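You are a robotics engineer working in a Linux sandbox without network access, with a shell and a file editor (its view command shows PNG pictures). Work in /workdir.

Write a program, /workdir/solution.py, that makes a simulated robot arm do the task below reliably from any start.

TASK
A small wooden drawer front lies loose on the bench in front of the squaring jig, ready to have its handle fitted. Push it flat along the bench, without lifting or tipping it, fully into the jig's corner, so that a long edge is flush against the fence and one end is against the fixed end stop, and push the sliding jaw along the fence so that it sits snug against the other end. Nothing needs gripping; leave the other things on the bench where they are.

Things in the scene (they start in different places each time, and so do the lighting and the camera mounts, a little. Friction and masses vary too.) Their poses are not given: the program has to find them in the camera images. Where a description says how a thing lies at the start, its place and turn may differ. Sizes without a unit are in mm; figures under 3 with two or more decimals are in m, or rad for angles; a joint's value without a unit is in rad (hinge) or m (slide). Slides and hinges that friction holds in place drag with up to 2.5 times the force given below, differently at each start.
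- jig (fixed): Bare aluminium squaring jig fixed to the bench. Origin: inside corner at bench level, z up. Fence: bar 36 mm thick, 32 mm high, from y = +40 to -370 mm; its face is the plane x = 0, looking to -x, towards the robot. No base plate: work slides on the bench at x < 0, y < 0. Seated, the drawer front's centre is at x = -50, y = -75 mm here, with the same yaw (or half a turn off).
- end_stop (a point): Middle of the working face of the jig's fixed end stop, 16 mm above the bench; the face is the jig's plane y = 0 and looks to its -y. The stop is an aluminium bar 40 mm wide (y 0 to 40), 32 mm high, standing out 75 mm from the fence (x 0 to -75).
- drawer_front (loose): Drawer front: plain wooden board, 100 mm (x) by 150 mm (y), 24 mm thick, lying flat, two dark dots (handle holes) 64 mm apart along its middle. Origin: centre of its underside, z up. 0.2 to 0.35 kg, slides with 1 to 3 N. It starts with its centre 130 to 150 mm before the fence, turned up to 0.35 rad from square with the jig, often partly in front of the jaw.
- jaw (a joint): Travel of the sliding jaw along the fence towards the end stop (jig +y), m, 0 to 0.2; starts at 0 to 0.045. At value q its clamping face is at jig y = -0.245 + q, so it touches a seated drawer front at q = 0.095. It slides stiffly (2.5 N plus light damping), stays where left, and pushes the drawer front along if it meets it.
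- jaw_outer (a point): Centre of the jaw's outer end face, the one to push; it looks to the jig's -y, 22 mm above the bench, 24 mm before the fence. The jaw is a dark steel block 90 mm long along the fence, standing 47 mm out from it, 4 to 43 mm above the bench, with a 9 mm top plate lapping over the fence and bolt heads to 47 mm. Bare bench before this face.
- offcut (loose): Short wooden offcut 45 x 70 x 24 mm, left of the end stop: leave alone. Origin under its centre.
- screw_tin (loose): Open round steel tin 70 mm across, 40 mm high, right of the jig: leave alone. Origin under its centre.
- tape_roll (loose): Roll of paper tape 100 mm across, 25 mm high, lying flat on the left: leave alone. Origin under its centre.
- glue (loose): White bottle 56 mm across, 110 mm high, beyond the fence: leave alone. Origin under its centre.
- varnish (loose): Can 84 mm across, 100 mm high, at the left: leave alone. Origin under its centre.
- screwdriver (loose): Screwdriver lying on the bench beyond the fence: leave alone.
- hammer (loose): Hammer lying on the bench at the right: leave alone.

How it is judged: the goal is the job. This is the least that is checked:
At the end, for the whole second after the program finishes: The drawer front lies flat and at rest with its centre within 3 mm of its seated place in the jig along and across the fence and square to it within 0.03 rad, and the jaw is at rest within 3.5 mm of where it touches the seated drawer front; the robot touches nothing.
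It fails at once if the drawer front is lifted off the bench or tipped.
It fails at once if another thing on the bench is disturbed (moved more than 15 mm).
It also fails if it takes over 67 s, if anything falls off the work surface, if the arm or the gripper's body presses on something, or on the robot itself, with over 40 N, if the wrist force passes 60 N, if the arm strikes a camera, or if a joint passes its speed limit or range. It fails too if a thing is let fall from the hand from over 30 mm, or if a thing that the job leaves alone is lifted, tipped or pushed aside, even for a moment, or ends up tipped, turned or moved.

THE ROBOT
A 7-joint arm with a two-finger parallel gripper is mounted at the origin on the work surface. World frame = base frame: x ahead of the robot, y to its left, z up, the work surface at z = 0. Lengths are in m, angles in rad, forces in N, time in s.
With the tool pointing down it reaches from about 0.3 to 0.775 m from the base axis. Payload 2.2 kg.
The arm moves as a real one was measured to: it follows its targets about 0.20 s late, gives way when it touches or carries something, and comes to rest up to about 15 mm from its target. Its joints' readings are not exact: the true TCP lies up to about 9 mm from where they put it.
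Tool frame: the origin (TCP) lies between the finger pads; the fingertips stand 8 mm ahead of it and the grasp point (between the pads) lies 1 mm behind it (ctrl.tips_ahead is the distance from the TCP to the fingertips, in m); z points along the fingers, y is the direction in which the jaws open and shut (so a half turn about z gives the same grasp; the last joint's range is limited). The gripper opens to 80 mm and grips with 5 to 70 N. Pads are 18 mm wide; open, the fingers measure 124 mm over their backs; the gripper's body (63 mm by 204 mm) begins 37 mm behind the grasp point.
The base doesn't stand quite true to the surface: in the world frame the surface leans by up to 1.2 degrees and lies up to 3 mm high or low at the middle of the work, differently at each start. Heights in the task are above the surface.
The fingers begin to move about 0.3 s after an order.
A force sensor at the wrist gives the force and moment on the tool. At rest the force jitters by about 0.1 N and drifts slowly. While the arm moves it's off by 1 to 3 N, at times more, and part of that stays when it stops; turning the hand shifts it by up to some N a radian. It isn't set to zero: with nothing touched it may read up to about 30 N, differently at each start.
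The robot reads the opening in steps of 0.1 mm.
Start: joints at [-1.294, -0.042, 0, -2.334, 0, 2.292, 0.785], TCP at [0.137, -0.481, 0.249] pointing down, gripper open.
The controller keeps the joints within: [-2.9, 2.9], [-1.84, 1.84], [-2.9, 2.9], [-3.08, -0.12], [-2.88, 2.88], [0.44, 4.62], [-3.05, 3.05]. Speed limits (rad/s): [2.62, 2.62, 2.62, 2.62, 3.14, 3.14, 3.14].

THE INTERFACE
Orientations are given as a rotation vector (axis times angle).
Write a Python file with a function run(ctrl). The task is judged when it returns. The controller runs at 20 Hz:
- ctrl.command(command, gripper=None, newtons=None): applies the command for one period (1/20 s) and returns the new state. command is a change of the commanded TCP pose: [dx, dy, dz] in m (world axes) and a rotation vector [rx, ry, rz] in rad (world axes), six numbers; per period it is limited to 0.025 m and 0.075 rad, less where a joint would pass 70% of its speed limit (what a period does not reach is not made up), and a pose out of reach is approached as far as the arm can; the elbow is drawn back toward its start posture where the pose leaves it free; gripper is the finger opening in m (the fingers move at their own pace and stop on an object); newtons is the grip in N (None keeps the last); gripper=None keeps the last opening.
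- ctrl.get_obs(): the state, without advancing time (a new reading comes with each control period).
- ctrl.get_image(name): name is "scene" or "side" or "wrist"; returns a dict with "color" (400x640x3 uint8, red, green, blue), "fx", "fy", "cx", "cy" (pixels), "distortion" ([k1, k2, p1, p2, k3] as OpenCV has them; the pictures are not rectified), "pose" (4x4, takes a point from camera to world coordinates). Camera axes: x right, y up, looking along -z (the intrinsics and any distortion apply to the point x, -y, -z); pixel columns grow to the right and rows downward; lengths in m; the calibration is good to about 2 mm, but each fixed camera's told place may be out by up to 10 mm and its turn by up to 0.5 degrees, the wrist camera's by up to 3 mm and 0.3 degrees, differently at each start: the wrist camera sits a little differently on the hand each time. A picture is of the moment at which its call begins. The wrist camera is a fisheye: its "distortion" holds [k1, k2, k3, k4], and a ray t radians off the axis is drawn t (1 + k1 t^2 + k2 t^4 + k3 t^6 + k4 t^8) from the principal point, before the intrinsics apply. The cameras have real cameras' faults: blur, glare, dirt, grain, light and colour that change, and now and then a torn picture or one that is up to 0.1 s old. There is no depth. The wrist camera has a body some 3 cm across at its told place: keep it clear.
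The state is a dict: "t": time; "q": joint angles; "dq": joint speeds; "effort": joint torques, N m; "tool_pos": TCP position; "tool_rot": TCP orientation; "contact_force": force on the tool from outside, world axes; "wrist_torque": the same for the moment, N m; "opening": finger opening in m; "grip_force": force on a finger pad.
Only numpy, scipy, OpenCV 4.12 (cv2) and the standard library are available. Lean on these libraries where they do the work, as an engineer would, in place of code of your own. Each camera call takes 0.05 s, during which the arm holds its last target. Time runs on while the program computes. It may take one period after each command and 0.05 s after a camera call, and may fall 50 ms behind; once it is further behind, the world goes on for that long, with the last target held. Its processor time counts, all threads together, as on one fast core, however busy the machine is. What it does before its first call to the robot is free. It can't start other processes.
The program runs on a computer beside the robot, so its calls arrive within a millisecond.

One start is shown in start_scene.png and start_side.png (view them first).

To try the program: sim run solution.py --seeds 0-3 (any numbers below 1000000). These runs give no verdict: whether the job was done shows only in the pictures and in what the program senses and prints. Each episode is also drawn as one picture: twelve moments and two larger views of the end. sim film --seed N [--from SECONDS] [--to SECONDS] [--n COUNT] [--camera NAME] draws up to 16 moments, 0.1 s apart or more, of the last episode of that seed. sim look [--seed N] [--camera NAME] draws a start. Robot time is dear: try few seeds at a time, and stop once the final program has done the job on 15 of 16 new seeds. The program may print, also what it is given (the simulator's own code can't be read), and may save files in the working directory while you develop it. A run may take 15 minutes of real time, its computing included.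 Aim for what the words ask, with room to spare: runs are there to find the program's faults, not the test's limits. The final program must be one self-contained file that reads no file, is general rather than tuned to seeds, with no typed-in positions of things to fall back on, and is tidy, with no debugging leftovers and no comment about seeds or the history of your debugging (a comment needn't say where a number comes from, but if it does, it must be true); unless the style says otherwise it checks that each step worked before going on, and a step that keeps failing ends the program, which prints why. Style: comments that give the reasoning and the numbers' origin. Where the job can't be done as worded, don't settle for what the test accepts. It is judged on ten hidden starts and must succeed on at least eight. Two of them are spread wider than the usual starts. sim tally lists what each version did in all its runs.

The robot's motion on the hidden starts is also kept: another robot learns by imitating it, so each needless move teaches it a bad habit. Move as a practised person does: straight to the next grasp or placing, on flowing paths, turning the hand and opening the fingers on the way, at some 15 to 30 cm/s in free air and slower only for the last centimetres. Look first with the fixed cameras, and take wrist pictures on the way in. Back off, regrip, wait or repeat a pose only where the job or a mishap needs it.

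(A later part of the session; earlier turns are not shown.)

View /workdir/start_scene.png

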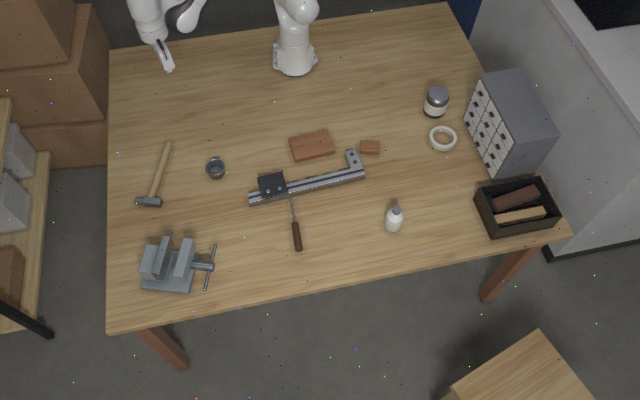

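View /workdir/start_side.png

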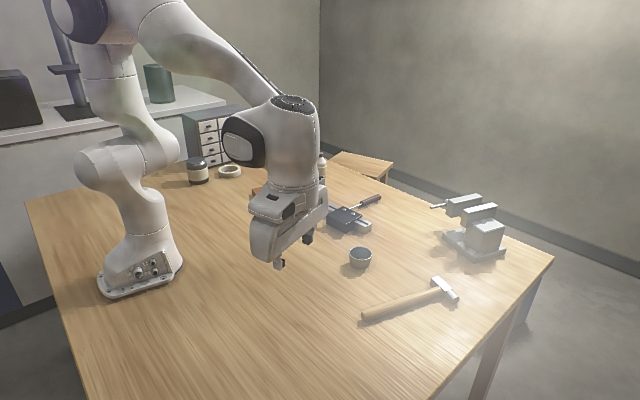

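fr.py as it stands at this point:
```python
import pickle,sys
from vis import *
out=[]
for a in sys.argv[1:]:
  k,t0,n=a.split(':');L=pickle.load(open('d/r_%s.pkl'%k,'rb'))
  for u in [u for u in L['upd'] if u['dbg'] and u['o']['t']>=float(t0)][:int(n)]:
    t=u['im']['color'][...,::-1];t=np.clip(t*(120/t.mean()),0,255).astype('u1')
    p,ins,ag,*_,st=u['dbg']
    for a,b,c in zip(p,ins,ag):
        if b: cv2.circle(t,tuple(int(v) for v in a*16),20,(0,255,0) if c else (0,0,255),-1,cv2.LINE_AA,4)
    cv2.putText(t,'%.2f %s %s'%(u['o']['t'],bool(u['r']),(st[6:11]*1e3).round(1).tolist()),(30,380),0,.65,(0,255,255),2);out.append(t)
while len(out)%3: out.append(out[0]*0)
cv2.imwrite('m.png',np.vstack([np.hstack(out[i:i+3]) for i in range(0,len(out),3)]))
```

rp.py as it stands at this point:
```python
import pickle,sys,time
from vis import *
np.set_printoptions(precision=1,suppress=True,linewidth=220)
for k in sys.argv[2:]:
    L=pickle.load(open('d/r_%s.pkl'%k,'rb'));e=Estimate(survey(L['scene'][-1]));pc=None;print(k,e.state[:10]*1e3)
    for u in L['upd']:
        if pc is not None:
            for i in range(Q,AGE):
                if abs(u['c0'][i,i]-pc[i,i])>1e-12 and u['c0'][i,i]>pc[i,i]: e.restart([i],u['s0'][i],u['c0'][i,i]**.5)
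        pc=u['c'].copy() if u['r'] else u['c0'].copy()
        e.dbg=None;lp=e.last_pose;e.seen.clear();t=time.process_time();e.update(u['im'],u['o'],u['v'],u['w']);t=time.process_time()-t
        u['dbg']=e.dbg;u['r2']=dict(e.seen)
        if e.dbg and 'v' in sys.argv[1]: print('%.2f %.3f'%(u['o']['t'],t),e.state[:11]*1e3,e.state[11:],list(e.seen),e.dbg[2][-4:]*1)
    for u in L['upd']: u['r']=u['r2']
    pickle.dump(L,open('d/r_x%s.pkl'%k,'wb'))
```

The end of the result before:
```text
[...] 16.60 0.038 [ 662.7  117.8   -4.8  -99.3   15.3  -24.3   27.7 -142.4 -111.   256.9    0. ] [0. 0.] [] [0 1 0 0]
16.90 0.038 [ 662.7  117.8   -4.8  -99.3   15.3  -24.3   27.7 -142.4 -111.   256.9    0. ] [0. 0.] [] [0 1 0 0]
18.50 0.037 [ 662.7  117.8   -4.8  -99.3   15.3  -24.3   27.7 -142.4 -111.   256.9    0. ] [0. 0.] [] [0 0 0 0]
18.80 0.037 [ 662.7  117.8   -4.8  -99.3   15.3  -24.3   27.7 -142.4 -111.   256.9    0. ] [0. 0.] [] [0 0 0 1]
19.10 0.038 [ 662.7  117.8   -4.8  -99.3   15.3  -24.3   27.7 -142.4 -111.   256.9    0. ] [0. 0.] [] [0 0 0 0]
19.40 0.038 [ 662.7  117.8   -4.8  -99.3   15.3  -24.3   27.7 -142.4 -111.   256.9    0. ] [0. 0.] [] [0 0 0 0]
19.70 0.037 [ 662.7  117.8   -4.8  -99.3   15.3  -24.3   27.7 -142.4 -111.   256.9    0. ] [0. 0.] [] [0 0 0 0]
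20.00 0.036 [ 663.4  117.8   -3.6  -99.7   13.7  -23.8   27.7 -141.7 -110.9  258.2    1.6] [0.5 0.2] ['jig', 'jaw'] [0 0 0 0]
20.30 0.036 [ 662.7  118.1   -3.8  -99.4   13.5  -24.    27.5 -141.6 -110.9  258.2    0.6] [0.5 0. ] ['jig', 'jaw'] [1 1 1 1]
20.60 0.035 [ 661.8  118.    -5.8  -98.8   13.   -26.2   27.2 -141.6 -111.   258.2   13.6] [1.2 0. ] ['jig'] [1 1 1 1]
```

```bash
cd /workdir; python3 - <<'E'
s=open('rp.py').read()
s=s.replace("if abs(u['c0'][i,i]-pc[i,i])>1e-12 and u['c0'][i,i]>pc[i,i]:","if u['s0'][i]!=pc[i]:").replace("pc=u['c'].copy() if u['r'] else u['c0'].copy()","pc=u['s']")
open('rp.py','w').write(s)
E
OMP_NUM_THREADS=1 python3 rp.py v 146192 143824 148209 | awk 'NF<14 || $1+0>6 && $1+0<18.5'; python3 fr.py x143824:11.7:6 x148209:6.6:3 x146192:3.6:3 x146192:17.2:3
```

View /workdir/m.png

```text
146192 [ 666.2  246.1    0.   -80.     0.     0.    28.  -131.7 -169.4 -175. ]
6.70 0.051 [ 680.5  223.6    5.9 -101.6  -17.2   -1.1   28.3 -135.4  -85.1  -11.8   -1.9] [ 2.1 -0.2] ['jig', 'board'] [1 1 0 0]
7.00 0.052 [ 680.7  223.7    6.  -101.6  -16.4    0.5   28.4 -135.6  -84.8   -8.4    4.7] [2.1 0. ] ['jig', 'board'] [1 1 0 0]
7.30 0.056 [ 679.2  223.1    7.6 -102.   -17.4    4.5   28.5 -133.3  -84.9   -1.     5.6] [ 0.8 -1. ] ['jig', 'board'] [1 1 1 1]
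7.60 0.053 [ 679.6  224.8    8.  -101.3  -16.3    6.8   29.2 -133.7  -86.8   -4.4    5.6] [ 0.9 -0.4] ['jig', 'board'] [1 1 1 1]
7.90 0.052 [ 678.5  225.5    8.7 -100.8  -16.2    9.6   29.4 -133.6  -86.9   -4.4    4. ] [ 0.4 -0.3] ['jig', 'jaw', 'board'] [1 1 1 1]
8.20 0.061 [ 677.1  226.6    9.3  -99.7  -16.6   13.5   29.4 -133.2  -87.    -4.7    5. ] [0.  0.1] ['jig', 'jaw', 'board'] [1 1 1 1]
8.50 0.062 [ 675.6  227.5   10.   -99.9  -18.1   15.9   29.4 -132.8  -86.8   -4.3    3.8] [-0.2  0. ] ['jig', 'jaw', 'board'] [1 1 1 1]
8.80 0.063 [ 674.2  228.8   10.1  -98.3  -18.    18.1   29.6 -132.5  -86.6   -5.1    1.4] [-0.2  0.1] ['jig', 'board'] [1 1 1 1]
9.10 0.054 [ 673.   229.    10.3  -95.7  -16.6   20.    29.9 -132.3  -85.7   -6.2    3.6] [-0.4  0.4] ['jig', 'board'] [1 1 1 1]
11.85 0.051 [ 673.7  227.7    9.  -101.6  -15.2   18.3   30.1  -50.4  -71.9    3.3   -5.4] [-0.2  1. ] ['jig', 'board'] [1 1 1 1]
12.15 0.052 [ 674.3  228.     9.4 -102.   -16.3   19.7   30.5  -50.1  -72.4    1.3    6.5] [-0.7 -0.4] ['jig', 'jaw', 'board'] [1 1 1 1]
12.45 0.051 [ 675.1  228.2    9.2 -101.7  -16.5   18.6   30.   -49.7  -72.9   -0.8    8.1] [-0.2 -0.3] ['jig', 'jaw', 'board'] [1 1 1 1]
12.75 0.051 [ 675.1  228.2    8.5 -100.5  -16.3   17.3   29.6  -49.8  -72.5   -2.8   11.6] [0.1 0.3] ['jig', 'jaw', 'board'] [1 1 1 1]
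13.05 0.050 [ 675.3  228.4    6.6 -100.7  -15.5   16.2   29.4  -49.8  -71.7   -4.4   17.2] [0.2 0.1] ['jig', 'jaw', 'board'] [1 1 1 1]
13.35 0.042 [ 674.8  228.     4.5 -101.2  -15.1   14.7   29.7  -50.   -71.2   -4.9   14.7] [ 0.3 -0.3] ['jig', 'jaw', 'board'] [1 1 1 1]
13.65 0.035 [ 674.2  227.7    3.5 -101.3  -15.    12.2   30.1  -50.   -71.    -4.4   27.5] [ 1.3 -0.5] ['jig'] [1 1 1 1]
16.35 0.032 [ 673.6  225.6    1.3 -101.   -14.4    8.9   94.   -50.   -75.     0.    20.8] [2. 0.] ['jig'] [1 1 0 1]
16.65 0.032 [ 673.8  224.8    1.1 -101.2  -14.1    7.    94.   -50.   -75.     0.   -12.7] [2.1 0. ] ['jig'] [1 1 1 1]
16.95 0.046 [ 675.5  225.1    1.9 -101.9  -14.6    6.3   97.4  -50.   -71.3    0.     1.9] [0.5 0. ] ['jig', 'jaw', 'board'] [1 1 0 0]
17.25 0.049 [ 675.9  225.8    4.  -102.3  -15.1    6.7   97.3  -49.9  -71.7   -0.7   -2.5] [0.2 0.3] ['jig', 'jaw', 'board'] [1 1 1 1]
17.55 0.056 [ 676.2  225.5    4.5 -102.6  -15.5    7.1   97.   -50.   -72.2   -1.    11.6] [0.2 0.2] ['jig', 'jaw', 'board'] [1 1 1 1]
17.85 0.057 [ 676.4  225.9    5.  -102.8  -15.9    7.6   96.9  -50.   -72.3   -2.2   -3.4] [0.1 0.1] ['jig', 'jaw', 'board'] [1 1 1 1]
143824 [ 679.9  182.     0.    40.     0.     0.     7.  -137.7 -141.4  175. ]
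6.65 0.047 [ 682.6  181.8    5.5   38.2  -38.8   -8.9    5.  -148.5  -85.2    6.1   -4.1] [ 2.2 -0.3] ['jig', 'board'] [1 1 0 0]
6.95 0.047 [ 682.5  182.     5.7   38.1  -39.9   -7.6    5.  -148.2  -85.     7.     5.3] [ 1.6 -0.1] ['jig', 'board'] [1 1 0 0]
7.25 0.052 [ 682.1  180.8    6.2   37.3  -40.9   -6.3    5.  -146.7  -85.3    9.4   11.6] [ 0.5 -0.8] ['jig', 'board'] [1 1 1 1]
7.55 0.052 [ 682.8  180.6    7.3   35.4  -41.1   -7.2    5.  -147.1  -85.4    9.6    9.4] [ 0.5 -0.3] ['jig', 'board'] [1 1 1 1]
7.85 0.052 [ 682.8  182.9    7.7   36.1  -39.8   -5.3    6.  -147.2  -87.3    7.6    4. ] [ 0.4 -0.3] ['jig', 'jaw', 'board'] [1 1 1 1]
8.15 0.054 [ 682.   183.9    7.8   37.2  -38.3   -2.1    5.8 -147.   -87.9    5.6    2.2] [-0.1 -0. ] ['jig', 'jaw', 'board'] [1 1 1 1]
8.45 0.054 [ 681.4  184.5    8.    37.1  -36.1   -0.5    5.9 -147.1  -88.     5.1    2.4] [-0.5 -0.1] ['jig', 'jaw', 'board'] [1 1 1 1]
8.75 0.053 [ 680.9  184.7    7.9   36.6  -34.4    1.1    6.  -147.3  -87.6    3.5   -2.9] [-0.9 -0.3] ['board'] [1 1 1 1]
9.05 0.053 [ 680.3  184.7    8.3   38.5  -34.3    2.9    6.3 -147.2  -86.9    4.4    0.2] [-0.5 -0.2] ['board'] [1 1 1 1]
11.90 0.050 [682.1 181.1   7.4  30.2 -32.7   2.7   7.6 -50.7 -72.    3.1  -5.9] [-0.1  0.9] ['jig', 'board'] [1 1 1 1]
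12.20 0.051 [682.8 181.5   7.7  30.1 -33.9   3.6   8.9 -50.6 -72.5   1.9   5.7] [-0.1 -0.1] ['jig', 'jaw', 'board'] [1 1 1 1]
12.50 0.050 [683.1 181.4   7.4  31.8 -33.7   4.2   8.5 -50.3 -73.1   0.4   5.4] [-0.2 -0.2] ['jig', 'jaw', 'board'] [1 1 1 1]
12.80 0.052 [683.4 181.6   6.5  33.5 -32.9   3.7   7.1 -50.4 -72.5  -2.4  11.1] [ 0.  -0.2] ['jig', 'jaw', 'board'] [1 1 1 1]
13.10 0.051 [682.8 180.    4.6  33.1 -32.4   3.6   6.1 -50.6 -71.6  -3.5   9.5] [ 0.2 -0.3] ['jig', 'jaw', 'board'] [1 1 1 1]
13.40 0.045 [682.8 180.    4.6  33.1 -32.4   3.6   6.1 -50.6 -71.6  -3.5   0. ] [0. 0.] [] [1 1 0 0]
13.70 0.038 [681.7 180.9   1.5  32.9 -32.2   1.9   6.4 -50.6 -71.5  -3.2  14.8] [ 0.4 -0.6] ['jig', 'jaw', 'board'] [1 1 1 1]
14.00 0.035 [681.4 181.   -0.3  32.5 -32.4   0.3   6.3 -50.6 -71.6  -2.8  41.4] [1.9 0. ] ['jig'] [0 0 1 1]
14.30 0.035 [681.6 181.   -1.7  32.5 -32.4  -1.3   6.1 -50.6 -71.7  -2.6  -8.4] [1.9 0. ] ['jig'] [0 0 0 0]
14.60 0.038 [682.4 181.   -1.8  31.6 -32.2  -3.    6.2 -50.6 -71.5  -2.   -9.3] [ 1.4 -0.5] ['jig', 'jaw'] [1 1 1 1]
14.90 0.046 [682.4 181.   -1.8  31.6 -32.2  -3.    6.2 -50.6 -71.5  -2.    0. ] [0. 0.] [] [1 1 0 0]
15.20 0.051 [682.6 180.7   2.9  31.7 -32.8  -1.9   5.7 -50.4 -71.1  -2.3  -7.1] [ 0.2 -0. ] ['jig', 'jaw', 'board'] [1 1 1 1]
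15.50 0.050 [683.  181.2   4.5  32.5 -33.4  -1.    5.7 -50.2 -72.2  -2.6  -1.6] [ 0.1 -0. ] ['jig', 'jaw', 'board'] [1 1 1 1]
15.80 0.049 [682.1 182.7   5.7  32.3 -31.6   1.    6.1 -50.1 -73.3  -1.4  -0.8] [-0.1  0.4] ['jig', 'jaw', 'board'] [1 1 1 1]
16.10 0.050 [682.7 182.4   7.1  32.3 -31.1   2.9   6.8 -50.1 -73.1  -1.6  -5. ] [-0.   0.1] ['jig', 'jaw', 'board'] [1 1 1 1]
16.40 0.051 [682.2 181.9   7.6  32.1 -31.1   3.3   7.2 -50.5 -72.6  -0.5   2.9] [-0.2  0.2] ['jig', 'board'] [1 1 1 1]
17.95 0.050 [682.5 181.3   7.5  31.2 -30.3   3.4   7.6 -50.9 -72.    1.7   1.6] [0.2 0.6] ['jig', 'board'] [1 1 1 1]
18.25 0.052 [682.8 181.6   7.7  31.3 -31.    4.8   8.5 -50.8 -72.4   1.3   5.2] [-0.2 -0.1] ['jig', 'jaw', 'board'] [1 1 1 1]
148209 [ 642.2  125.8    0.   -90.     0.     0.    26.  -143.2 -108.1  280. ]
6.70 0.056 [663.4 121.3   3.4 -96.9  14.6  -8.7  31.2 -51.  -73.6  -4.3  -3.7] [1.1 0.4] ['jig', 'board'] [1 1 1 1]
7.00 0.056 [663.9 120.8   4.3 -95.8  11.3  -2.9  33.  -50.8 -73.2  -5.2   4.7] [-0.1 -0.2] ['jig', 'jaw', 'board'] [1 1 1 1]
7.30 0.058 [664.3 120.2   3.9 -98.4   9.4  -2.7  31.9 -50.2 -73.4  -4.7   8.9] [ 0.2 -0.3] ['jig', 'jaw', 'board'] [1 1 1 1]
7.60 0.059 [664.4 119.8   3.9 -98.    9.6  -3.2  30.5 -50.1 -72.6  -4.4  12.1] [ 0.3 -0.3] ['jig', 'jaw', 'board'] [1 1 1 1]
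7.90 0.058 [663.3 117.8   1.9 -99.1   9.4  -3.8  30.  -50.1 -71.9  -4.8  10.9] [0.5 0. ] ['jig', 'jaw', 'board'] [1 1 1 1]
8.20 0.045 [663.2 118.2   0.7 -99.4   9.6  -5.1  30.1 -50.2 -71.4  -5.   12.2] [0.5 0.3] ['jig', 'jaw', 'board'] [0 0 1 1]
8.50 0.037 [661.7 118.3  -0.6 -99.6   9.9  -7.2  30.1 -50.2 -71.6  -4.8  21. ] [0.9 0.1] ['jig', 'jaw'] [1 1 0 1]
8.80 0.034 [661.7 117.4  -3.5 -99.5  10.   -9.9  29.8 -50.3 -71.7  -4.5  17.9] [1.7 0. ] ['jig'] [0 0 0 0]
9.10 0.033 [661.8 117.4  -3.8 -99.7  10.4 -12.2  29.6 -50.3 -71.9  -4.2 -10.7] [1.7 0. ] ['jig'] [1 1 1 1]
9.40 0.043 [661.8 117.4  -3.8 -99.7  10.4 -12.2  29.6 -50.3 -71.9  -4.2   0. ] [0. 0.] [] [1 1 0 0]
9.70 0.050 [ 663.4  117.6   -0.8 -100.6    9.9  -11.7   29.1  -49.9  -71.9   -5.9   -3.4] [0.5 0.9] ['jig', 'jaw', 'board'] [1 1 0 0]
10.00 0.052 [ 664.5  117.4    1.3 -100.5    8.5  -10.3   29.2  -50.1  -72.6   -1.9    3.7] [ 0.5 -0. ] ['jig', 'jaw', 'board'] [1 1 1 1]
10.30 0.051 [ 664.   119.7    2.8 -100.9    9.1   -8.9   29.4  -49.6  -73.7   -3.6    4.2] [0.5 0.2] ['jig', 'jaw', 'board'] [1 1 1 1]
10.60 0.053 [ 663.9  120.9    3.7 -101.    10.    -6.4   30.1  -49.8  -73.8   -3.3   -1.9] [0.1 0.3] ['jig', 'jaw', 'board'] [1 1 1 1]
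10.90 0.050 [ 663.6  120.7    4.2 -100.5   10.2   -4.1   30.9  -50.1  -73.4   -0.1    6.3] [-0.   0.2] ['jig', 'jaw', 'board'] [1 1 1 1]
12.70 0.047 [ 663.7  119.6    4.3 -100.2   10.    -4.    31.3  -50.6  -72.4   -0.2    4.1] [0.4 0.6] ['jig', 'board'] [1 1 1 1]
13.00 0.049 [663.9 120.1   4.5 -99.4   9.1  -1.7  32.3 -50.5 -72.8  -1.9   4.3] [-0.1 -0.1] ['jig', 'jaw', 'board'] [1 1 1 1]
13.30 0.049 [664.3 119.9   4.2 -99.8   7.7  -2.   31.7 -50.2 -73.2  -3.2   8.6] [ 0.1 -0.5] ['jig', 'jaw', 'board'] [1 1 1 1]
13.60 0.049 [664.4 119.5   4.2 -99.    7.6  -2.6  30.7 -50.  -72.5  -3.5  12.6] [ 0.3 -0. ] ['jig', 'jaw', 'board'] [1 1 1 1]
13.90 0.049 [663.3 117.6   2.1 -99.5   7.6  -3.2  30.2 -50.1 -71.8  -5.1  11.7] [0.5 0.2] ['jig', 'jaw', 'board'] [1 1 1 1]
14.20 0.041 [663.3 117.6   2.1 -99.5   7.6  -3.2  30.2 -50.1 -71.8  -5.1   0. ] [0. 0.] [] [0 0 0 0]
14.50 0.035 [661.7 118.3   0.2 -99.8   7.7  -5.1  30.4 -50.1 -71.8  -4.8  23.4] [0.8 0. ] ['jig', 'jaw'] [1 1 0 0]
14.80 0.031 [661.7 117.3  -3.1 -99.5   7.7  -7.2  30.3 -50.1 -71.9  -4.6  12.8] [1.8 0. ] ['jig'] [0 0 0 0]
15.10 0.031 [661.8 117.3  -3.5 -99.8   7.9  -9.4  30.1 -50.1 -72.   -4.3 -13.6] [1.8 0. ] ['jig'] [1 1 1 1]
15.40 0.039 [661.8 117.3  -3.5 -99.8   7.9  -9.4  30.1 -50.1 -72.   -4.3   0. ] [0. 0.] [] [1 1 0 0]
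15.70 0.047 [ 663.4  117.5   -0.4 -100.6    7.6   -9.4   29.5  -49.9  -71.7   -5.5   -4.3] [0.4 0.8] ['jig', 'jaw', 'board'] [1 1 0 0]
16.00 0.049 [ 664.4  117.4    1.7 -100.4    6.4   -8.5   29.5  -50.   -72.3   -2.7    2. ] [0.4 0.3] ['jig', 'jaw', 'board'] [1 1 1 1]
16.30 0.049 [ 663.8  119.2    3.4 -100.5    8.7   -7.    29.8  -49.5  -73.3   -2.5    5.2] [0.4 2.3] ['jig', 'jaw', 'board'] [1 1 1 1]
16.60 0.051 [ 663.8  120.7    4.  -100.6    9.1   -5.    30.4  -49.7  -73.5   -3.1   -0.4] [0.  0.2] ['jig', 'jaw', 'board'] [1 1 1 1]
16.90 0.051 [ 663.6  120.5    4.4 -100.3    9.2   -2.7   31.1  -50.1  -73.3   -1.6    5.6] [-0.2 -0. ] ['jig', 'jaw', 'board'] [1 1 1 1]
```

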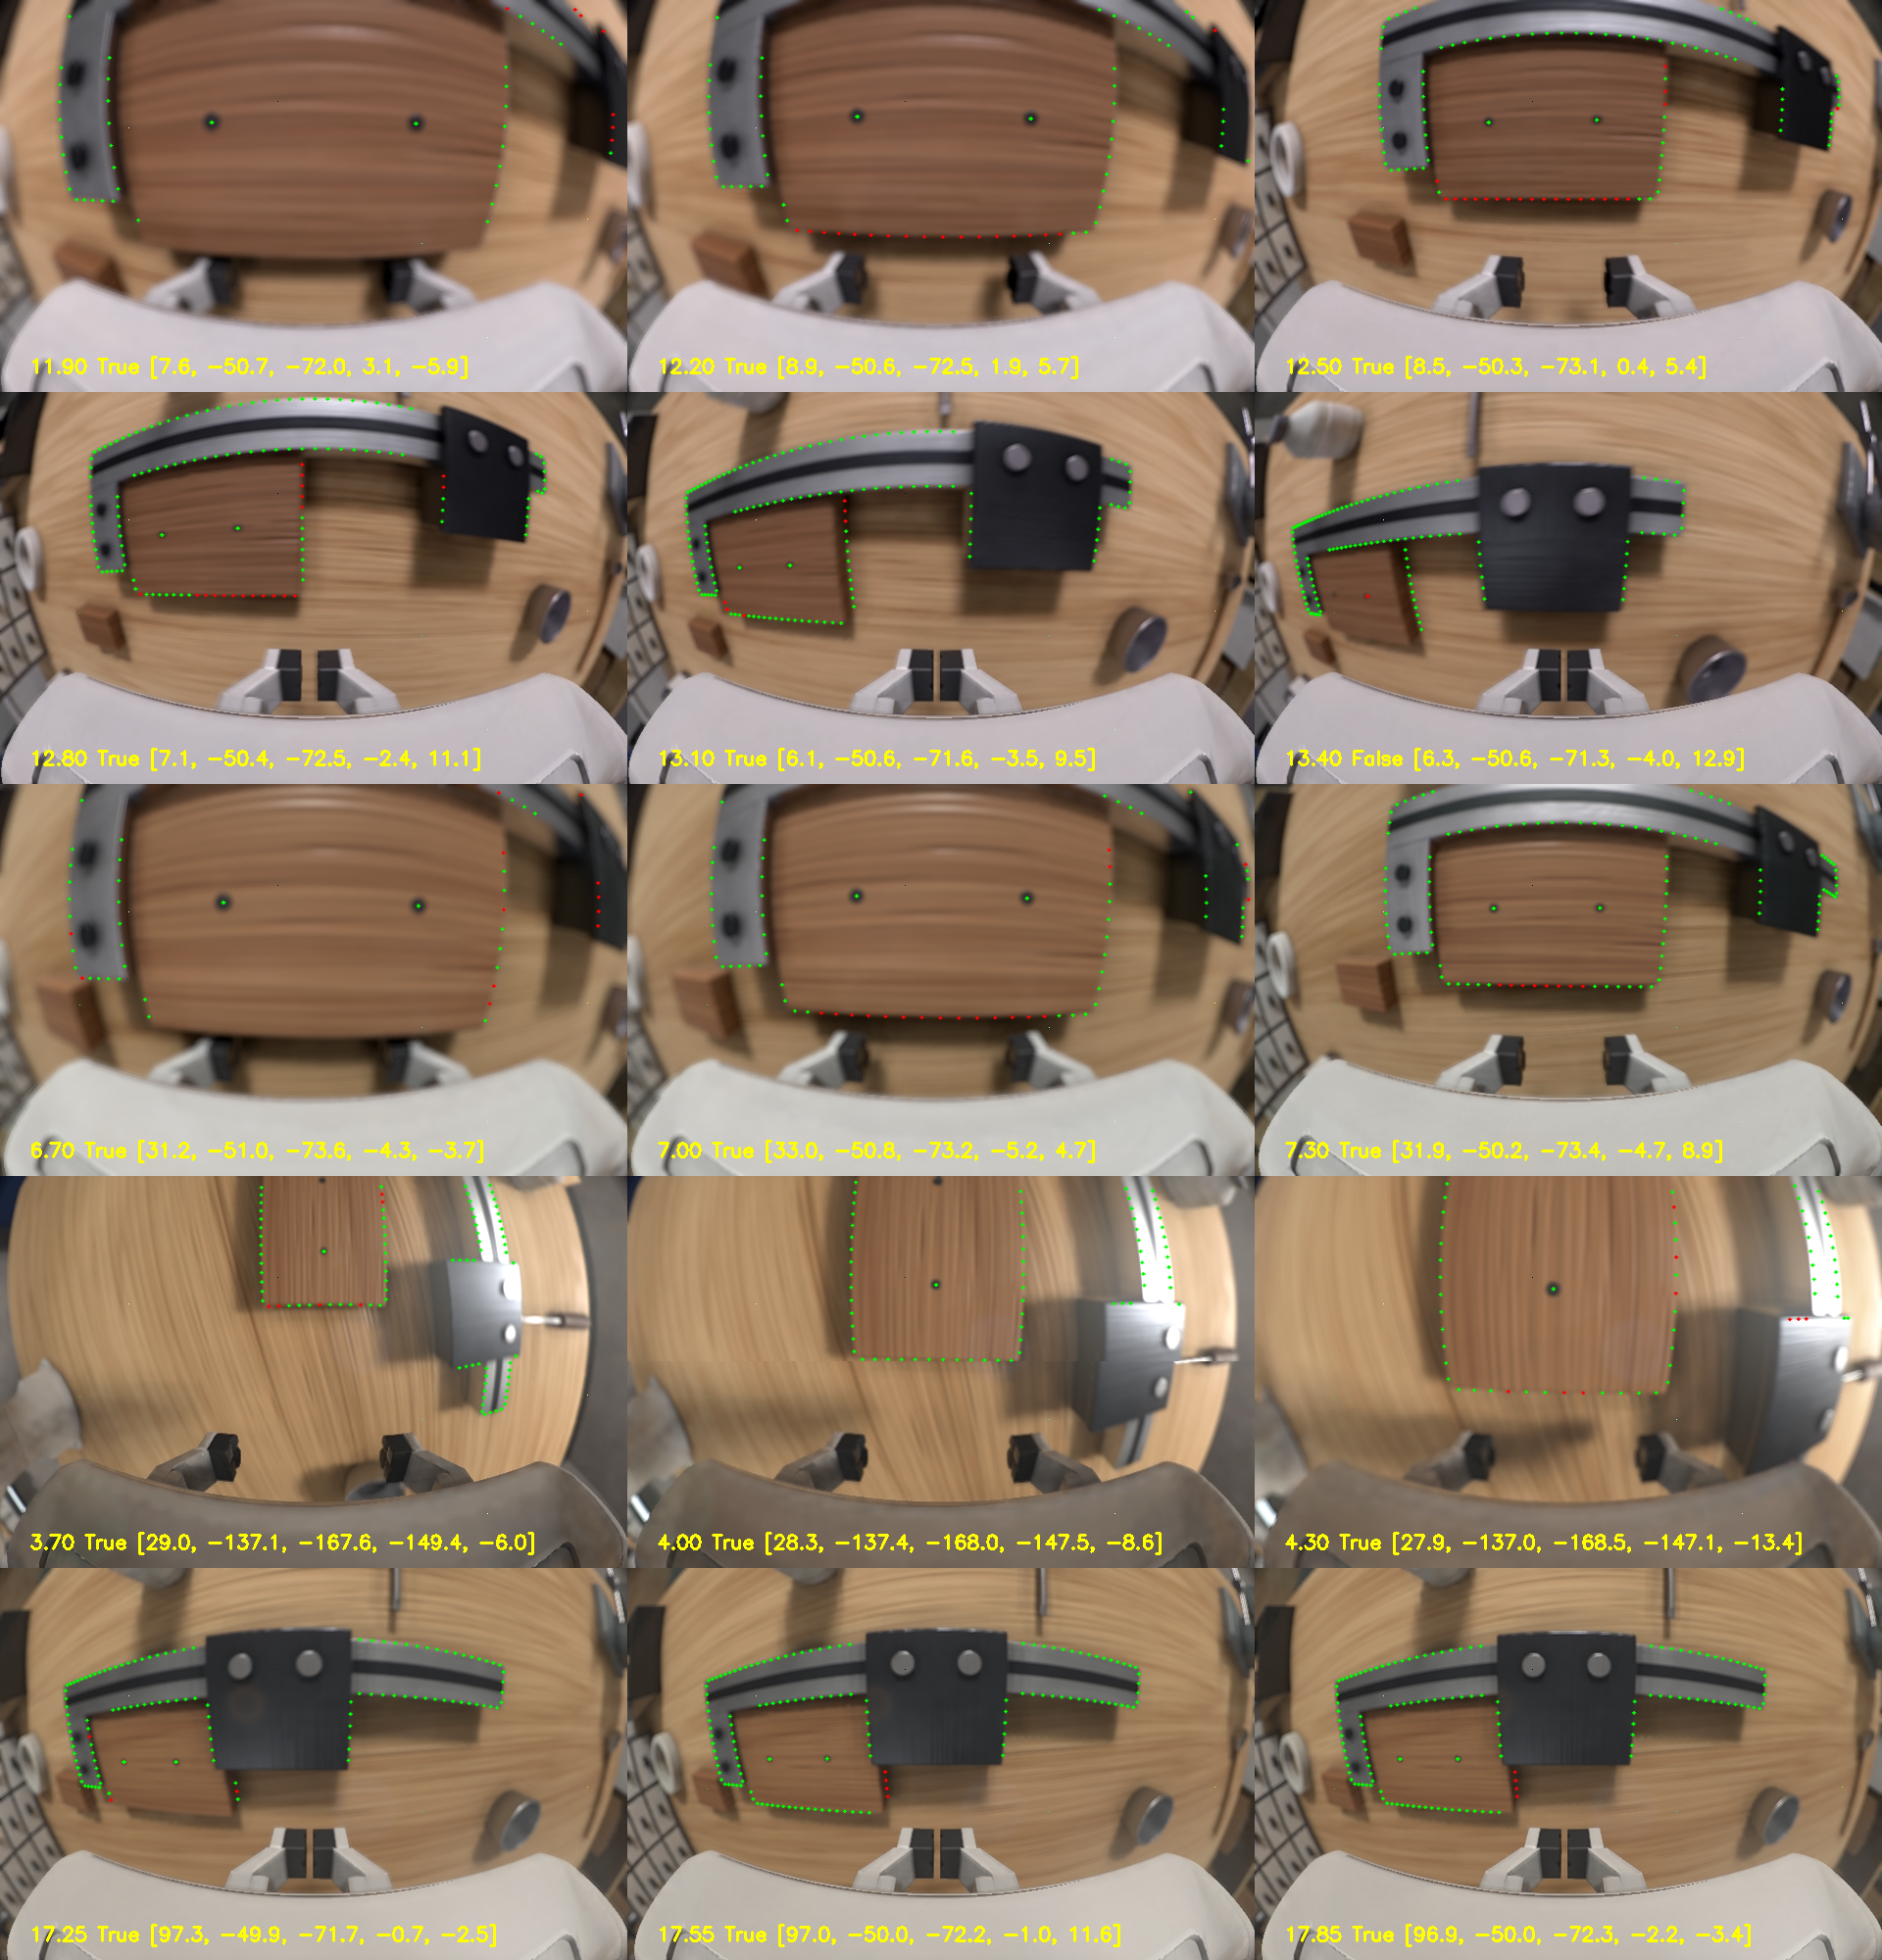

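```bash
cd /workdir; cat > ba.py <<'E'
import pickle,sys,vis
from vis import *
from scipy.optimize import least_squares
np.set_printoptions(precision=2,suppress=True,linewidth=220)
for key in sys.argv[1:]:
  L=pickle.load(open('d/r_x%s.pkl'%key,'rb'));F=[]
  for u in L['upd']:
    if not u['dbg'] or not u['r'] or 'board' not in u['r'] or u['dbg'][5][BX]<-.06 or len(F)>9: continue
    st=u['dbg'][5];e=Estimate(st.copy()); e.cov=np.diag(np.square([.002,.002,.002,.01,.01,.01,.002,.001,.001,.01,0,0,0]))
    ed=visible_marks(e.state,u['im']['pose'][:3,3],u['o'])
    e.update(u['im'],u['o'],u['v'],u['w'])
    p,ins,ag,seen,use,st=e.dbg
    if st[Q]>.08: continue
    F.append((u,ed,seen,ins&use&(np.linalg.norm(seen-p,axis=1)<4),st))
  def res(x,show=False):
    out=[]
    for i,(u,ed,seen,use,st) in enumerate(F):
        im=dict(u['im']);im['fx']*=1+x[0];im['fy']*=1+x[0];im['distortion']=im['distortion']+[x[1],x[2],0,0]
        s=st.copy();s[:6]+=x[12+6*i:18+6*i];s[Q]=x[8];s[BOARD_POSE]=x[9:12]
        w=frames(s)
        def loc(k,r,o,a):
            P=r[:,:3]+o*r[:,3:6]+a*r[:,6:]
            if k=='board': P=P+np.outer(r[:,2]>0,[0,0,x[3]])+r[:,3:6]*x[4]
            if k=='jaw': P=P+[0,0,x[5]]
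            if k in('jig',): P=P+r[:,3:6]*x[6]
            return P
        d=lambda o,a:project(im,np.vstack([loc(k,r,o,a)@w[n][0].T+w[n][1] for k,n,r in ed]),True)[0]
        K=np.concatenate([[k]*len(p) for k,_,p in ed])
        P=d(0,0);t=d(0,1e-4)-P;t/=np.linalg.norm(t,axis=1,keepdims=True)+1e-12;n=t[:,::-1]*[1,-1];n*=np.sign(((d(1e-4,0)-P)*n).sum(1))[:,None]
        r=((seen-P)*n).sum(1)*np.where(K=='dot',3,1)
        out+= [r[use]]
    return np.concatenate(out+[x[:8]*PW])
  for free in ([],[0,1,2],[1],[3,4,5,6],[0,1,2,3,4,5,6]):
    PW=np.full(8,1e5);PW[free]=1
    x=np.zeros(12+6*len(F));x[8]=F[0][4][Q];x[9:12]=F[0][4][BOARD_POSE]
    r=least_squares(res,x,loss='soft_l1',f_scale=.7,x_scale='jac',max_nfev=25);print(key,len(F),free,'%.0f'%r.cost,r.x[:12]*1e3)
E
for k in 146192 143824 148209; do OMP_NUM_THREADS=1 python3 ba.py $k > o_$k.txt & done; wait; cat o_*.txt
```

```text
143824 10 [] 218 [ -0.    -0.    -0.     0.     0.    -0.     0.01  -0.     4.78 -50.61 -72.81  -1.77]
143824 10 [0, 1, 2] 155 [ 88.44 -63.64  12.48   0.     0.    -0.     0.25  -0.     4.9  -51.58 -73.37  -5.06]
143824 10 [1] 184 [  0.    -5.13  -0.     0.     0.    -0.     0.03   0.     5.19 -50.61 -72.95  -1.41]
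143824 10 [3, 4, 5, 6] 163 [ -0.    -0.    -0.     1.22  -0.38  -3.09   0.14   0.     2.89 -50.55 -73.3   -0.42]
143824 10 [0, 1, 2, 3, 4, 5, 6] 123 [ 89.95 -64.92  12.9    0.47  -0.16  -1.1    0.48  -0.     3.95 -51.68 -73.79  -4.2 ]
146192 6 [] 144 [ -0.    -0.    -0.     0.     0.    -0.     0.    -0.    28.41 -50.1  -72.94  -3.33]
146192 6 [0, 1, 2] 112 [ 61.03 -42.69   6.81   0.     0.    -0.     0.05   0.    28.73 -50.66 -73.19  -4.38]
146192 6 [1] 123 [  0.    -4.87  -0.     0.     0.    -0.     0.01   0.    28.89 -50.   -73.08  -2.91]
146192 6 [3, 4, 5, 6] 121 [ -0.    -0.    -0.     0.27   0.23  -2.28   0.18   0.    26.57 -50.07 -73.34  -1.22]
146192 6 [0, 1, 2, 3, 4, 5, 6] 88 [ 87.28 -62.04  11.25  -0.21   0.69  -0.03   0.47   0.    27.7  -51.16 -73.75  -3.68]
148209 10 [] 247 [ -0.    -0.    -0.     0.     0.    -0.     0.12   0.    29.45 -50.11 -73.1   -3.63]
148209 10 [0, 1, 2] 206 [ 83.54 -58.54  11.2    0.     0.    -0.     0.35   0.    29.37 -50.94 -73.6   -4.21]
148209 10 [1] 231 [  0.    -3.62   0.     0.     0.    -0.     0.19  -0.    29.59 -50.14 -73.3   -3.15]
148209 10 [3, 4, 5, 6] 199 [ -0.    -0.    -0.     0.84   0.17  -2.27   0.34  -0.    27.19 -50.2  -73.81  -1.22]
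148209 10 [0, 1, 2, 3, 4, 5, 6] 164 [100.69 -69.33  13.27  -0.76   0.91  -0.49   0.59   0.    28.04 -51.22 -74.    -3.79]
```

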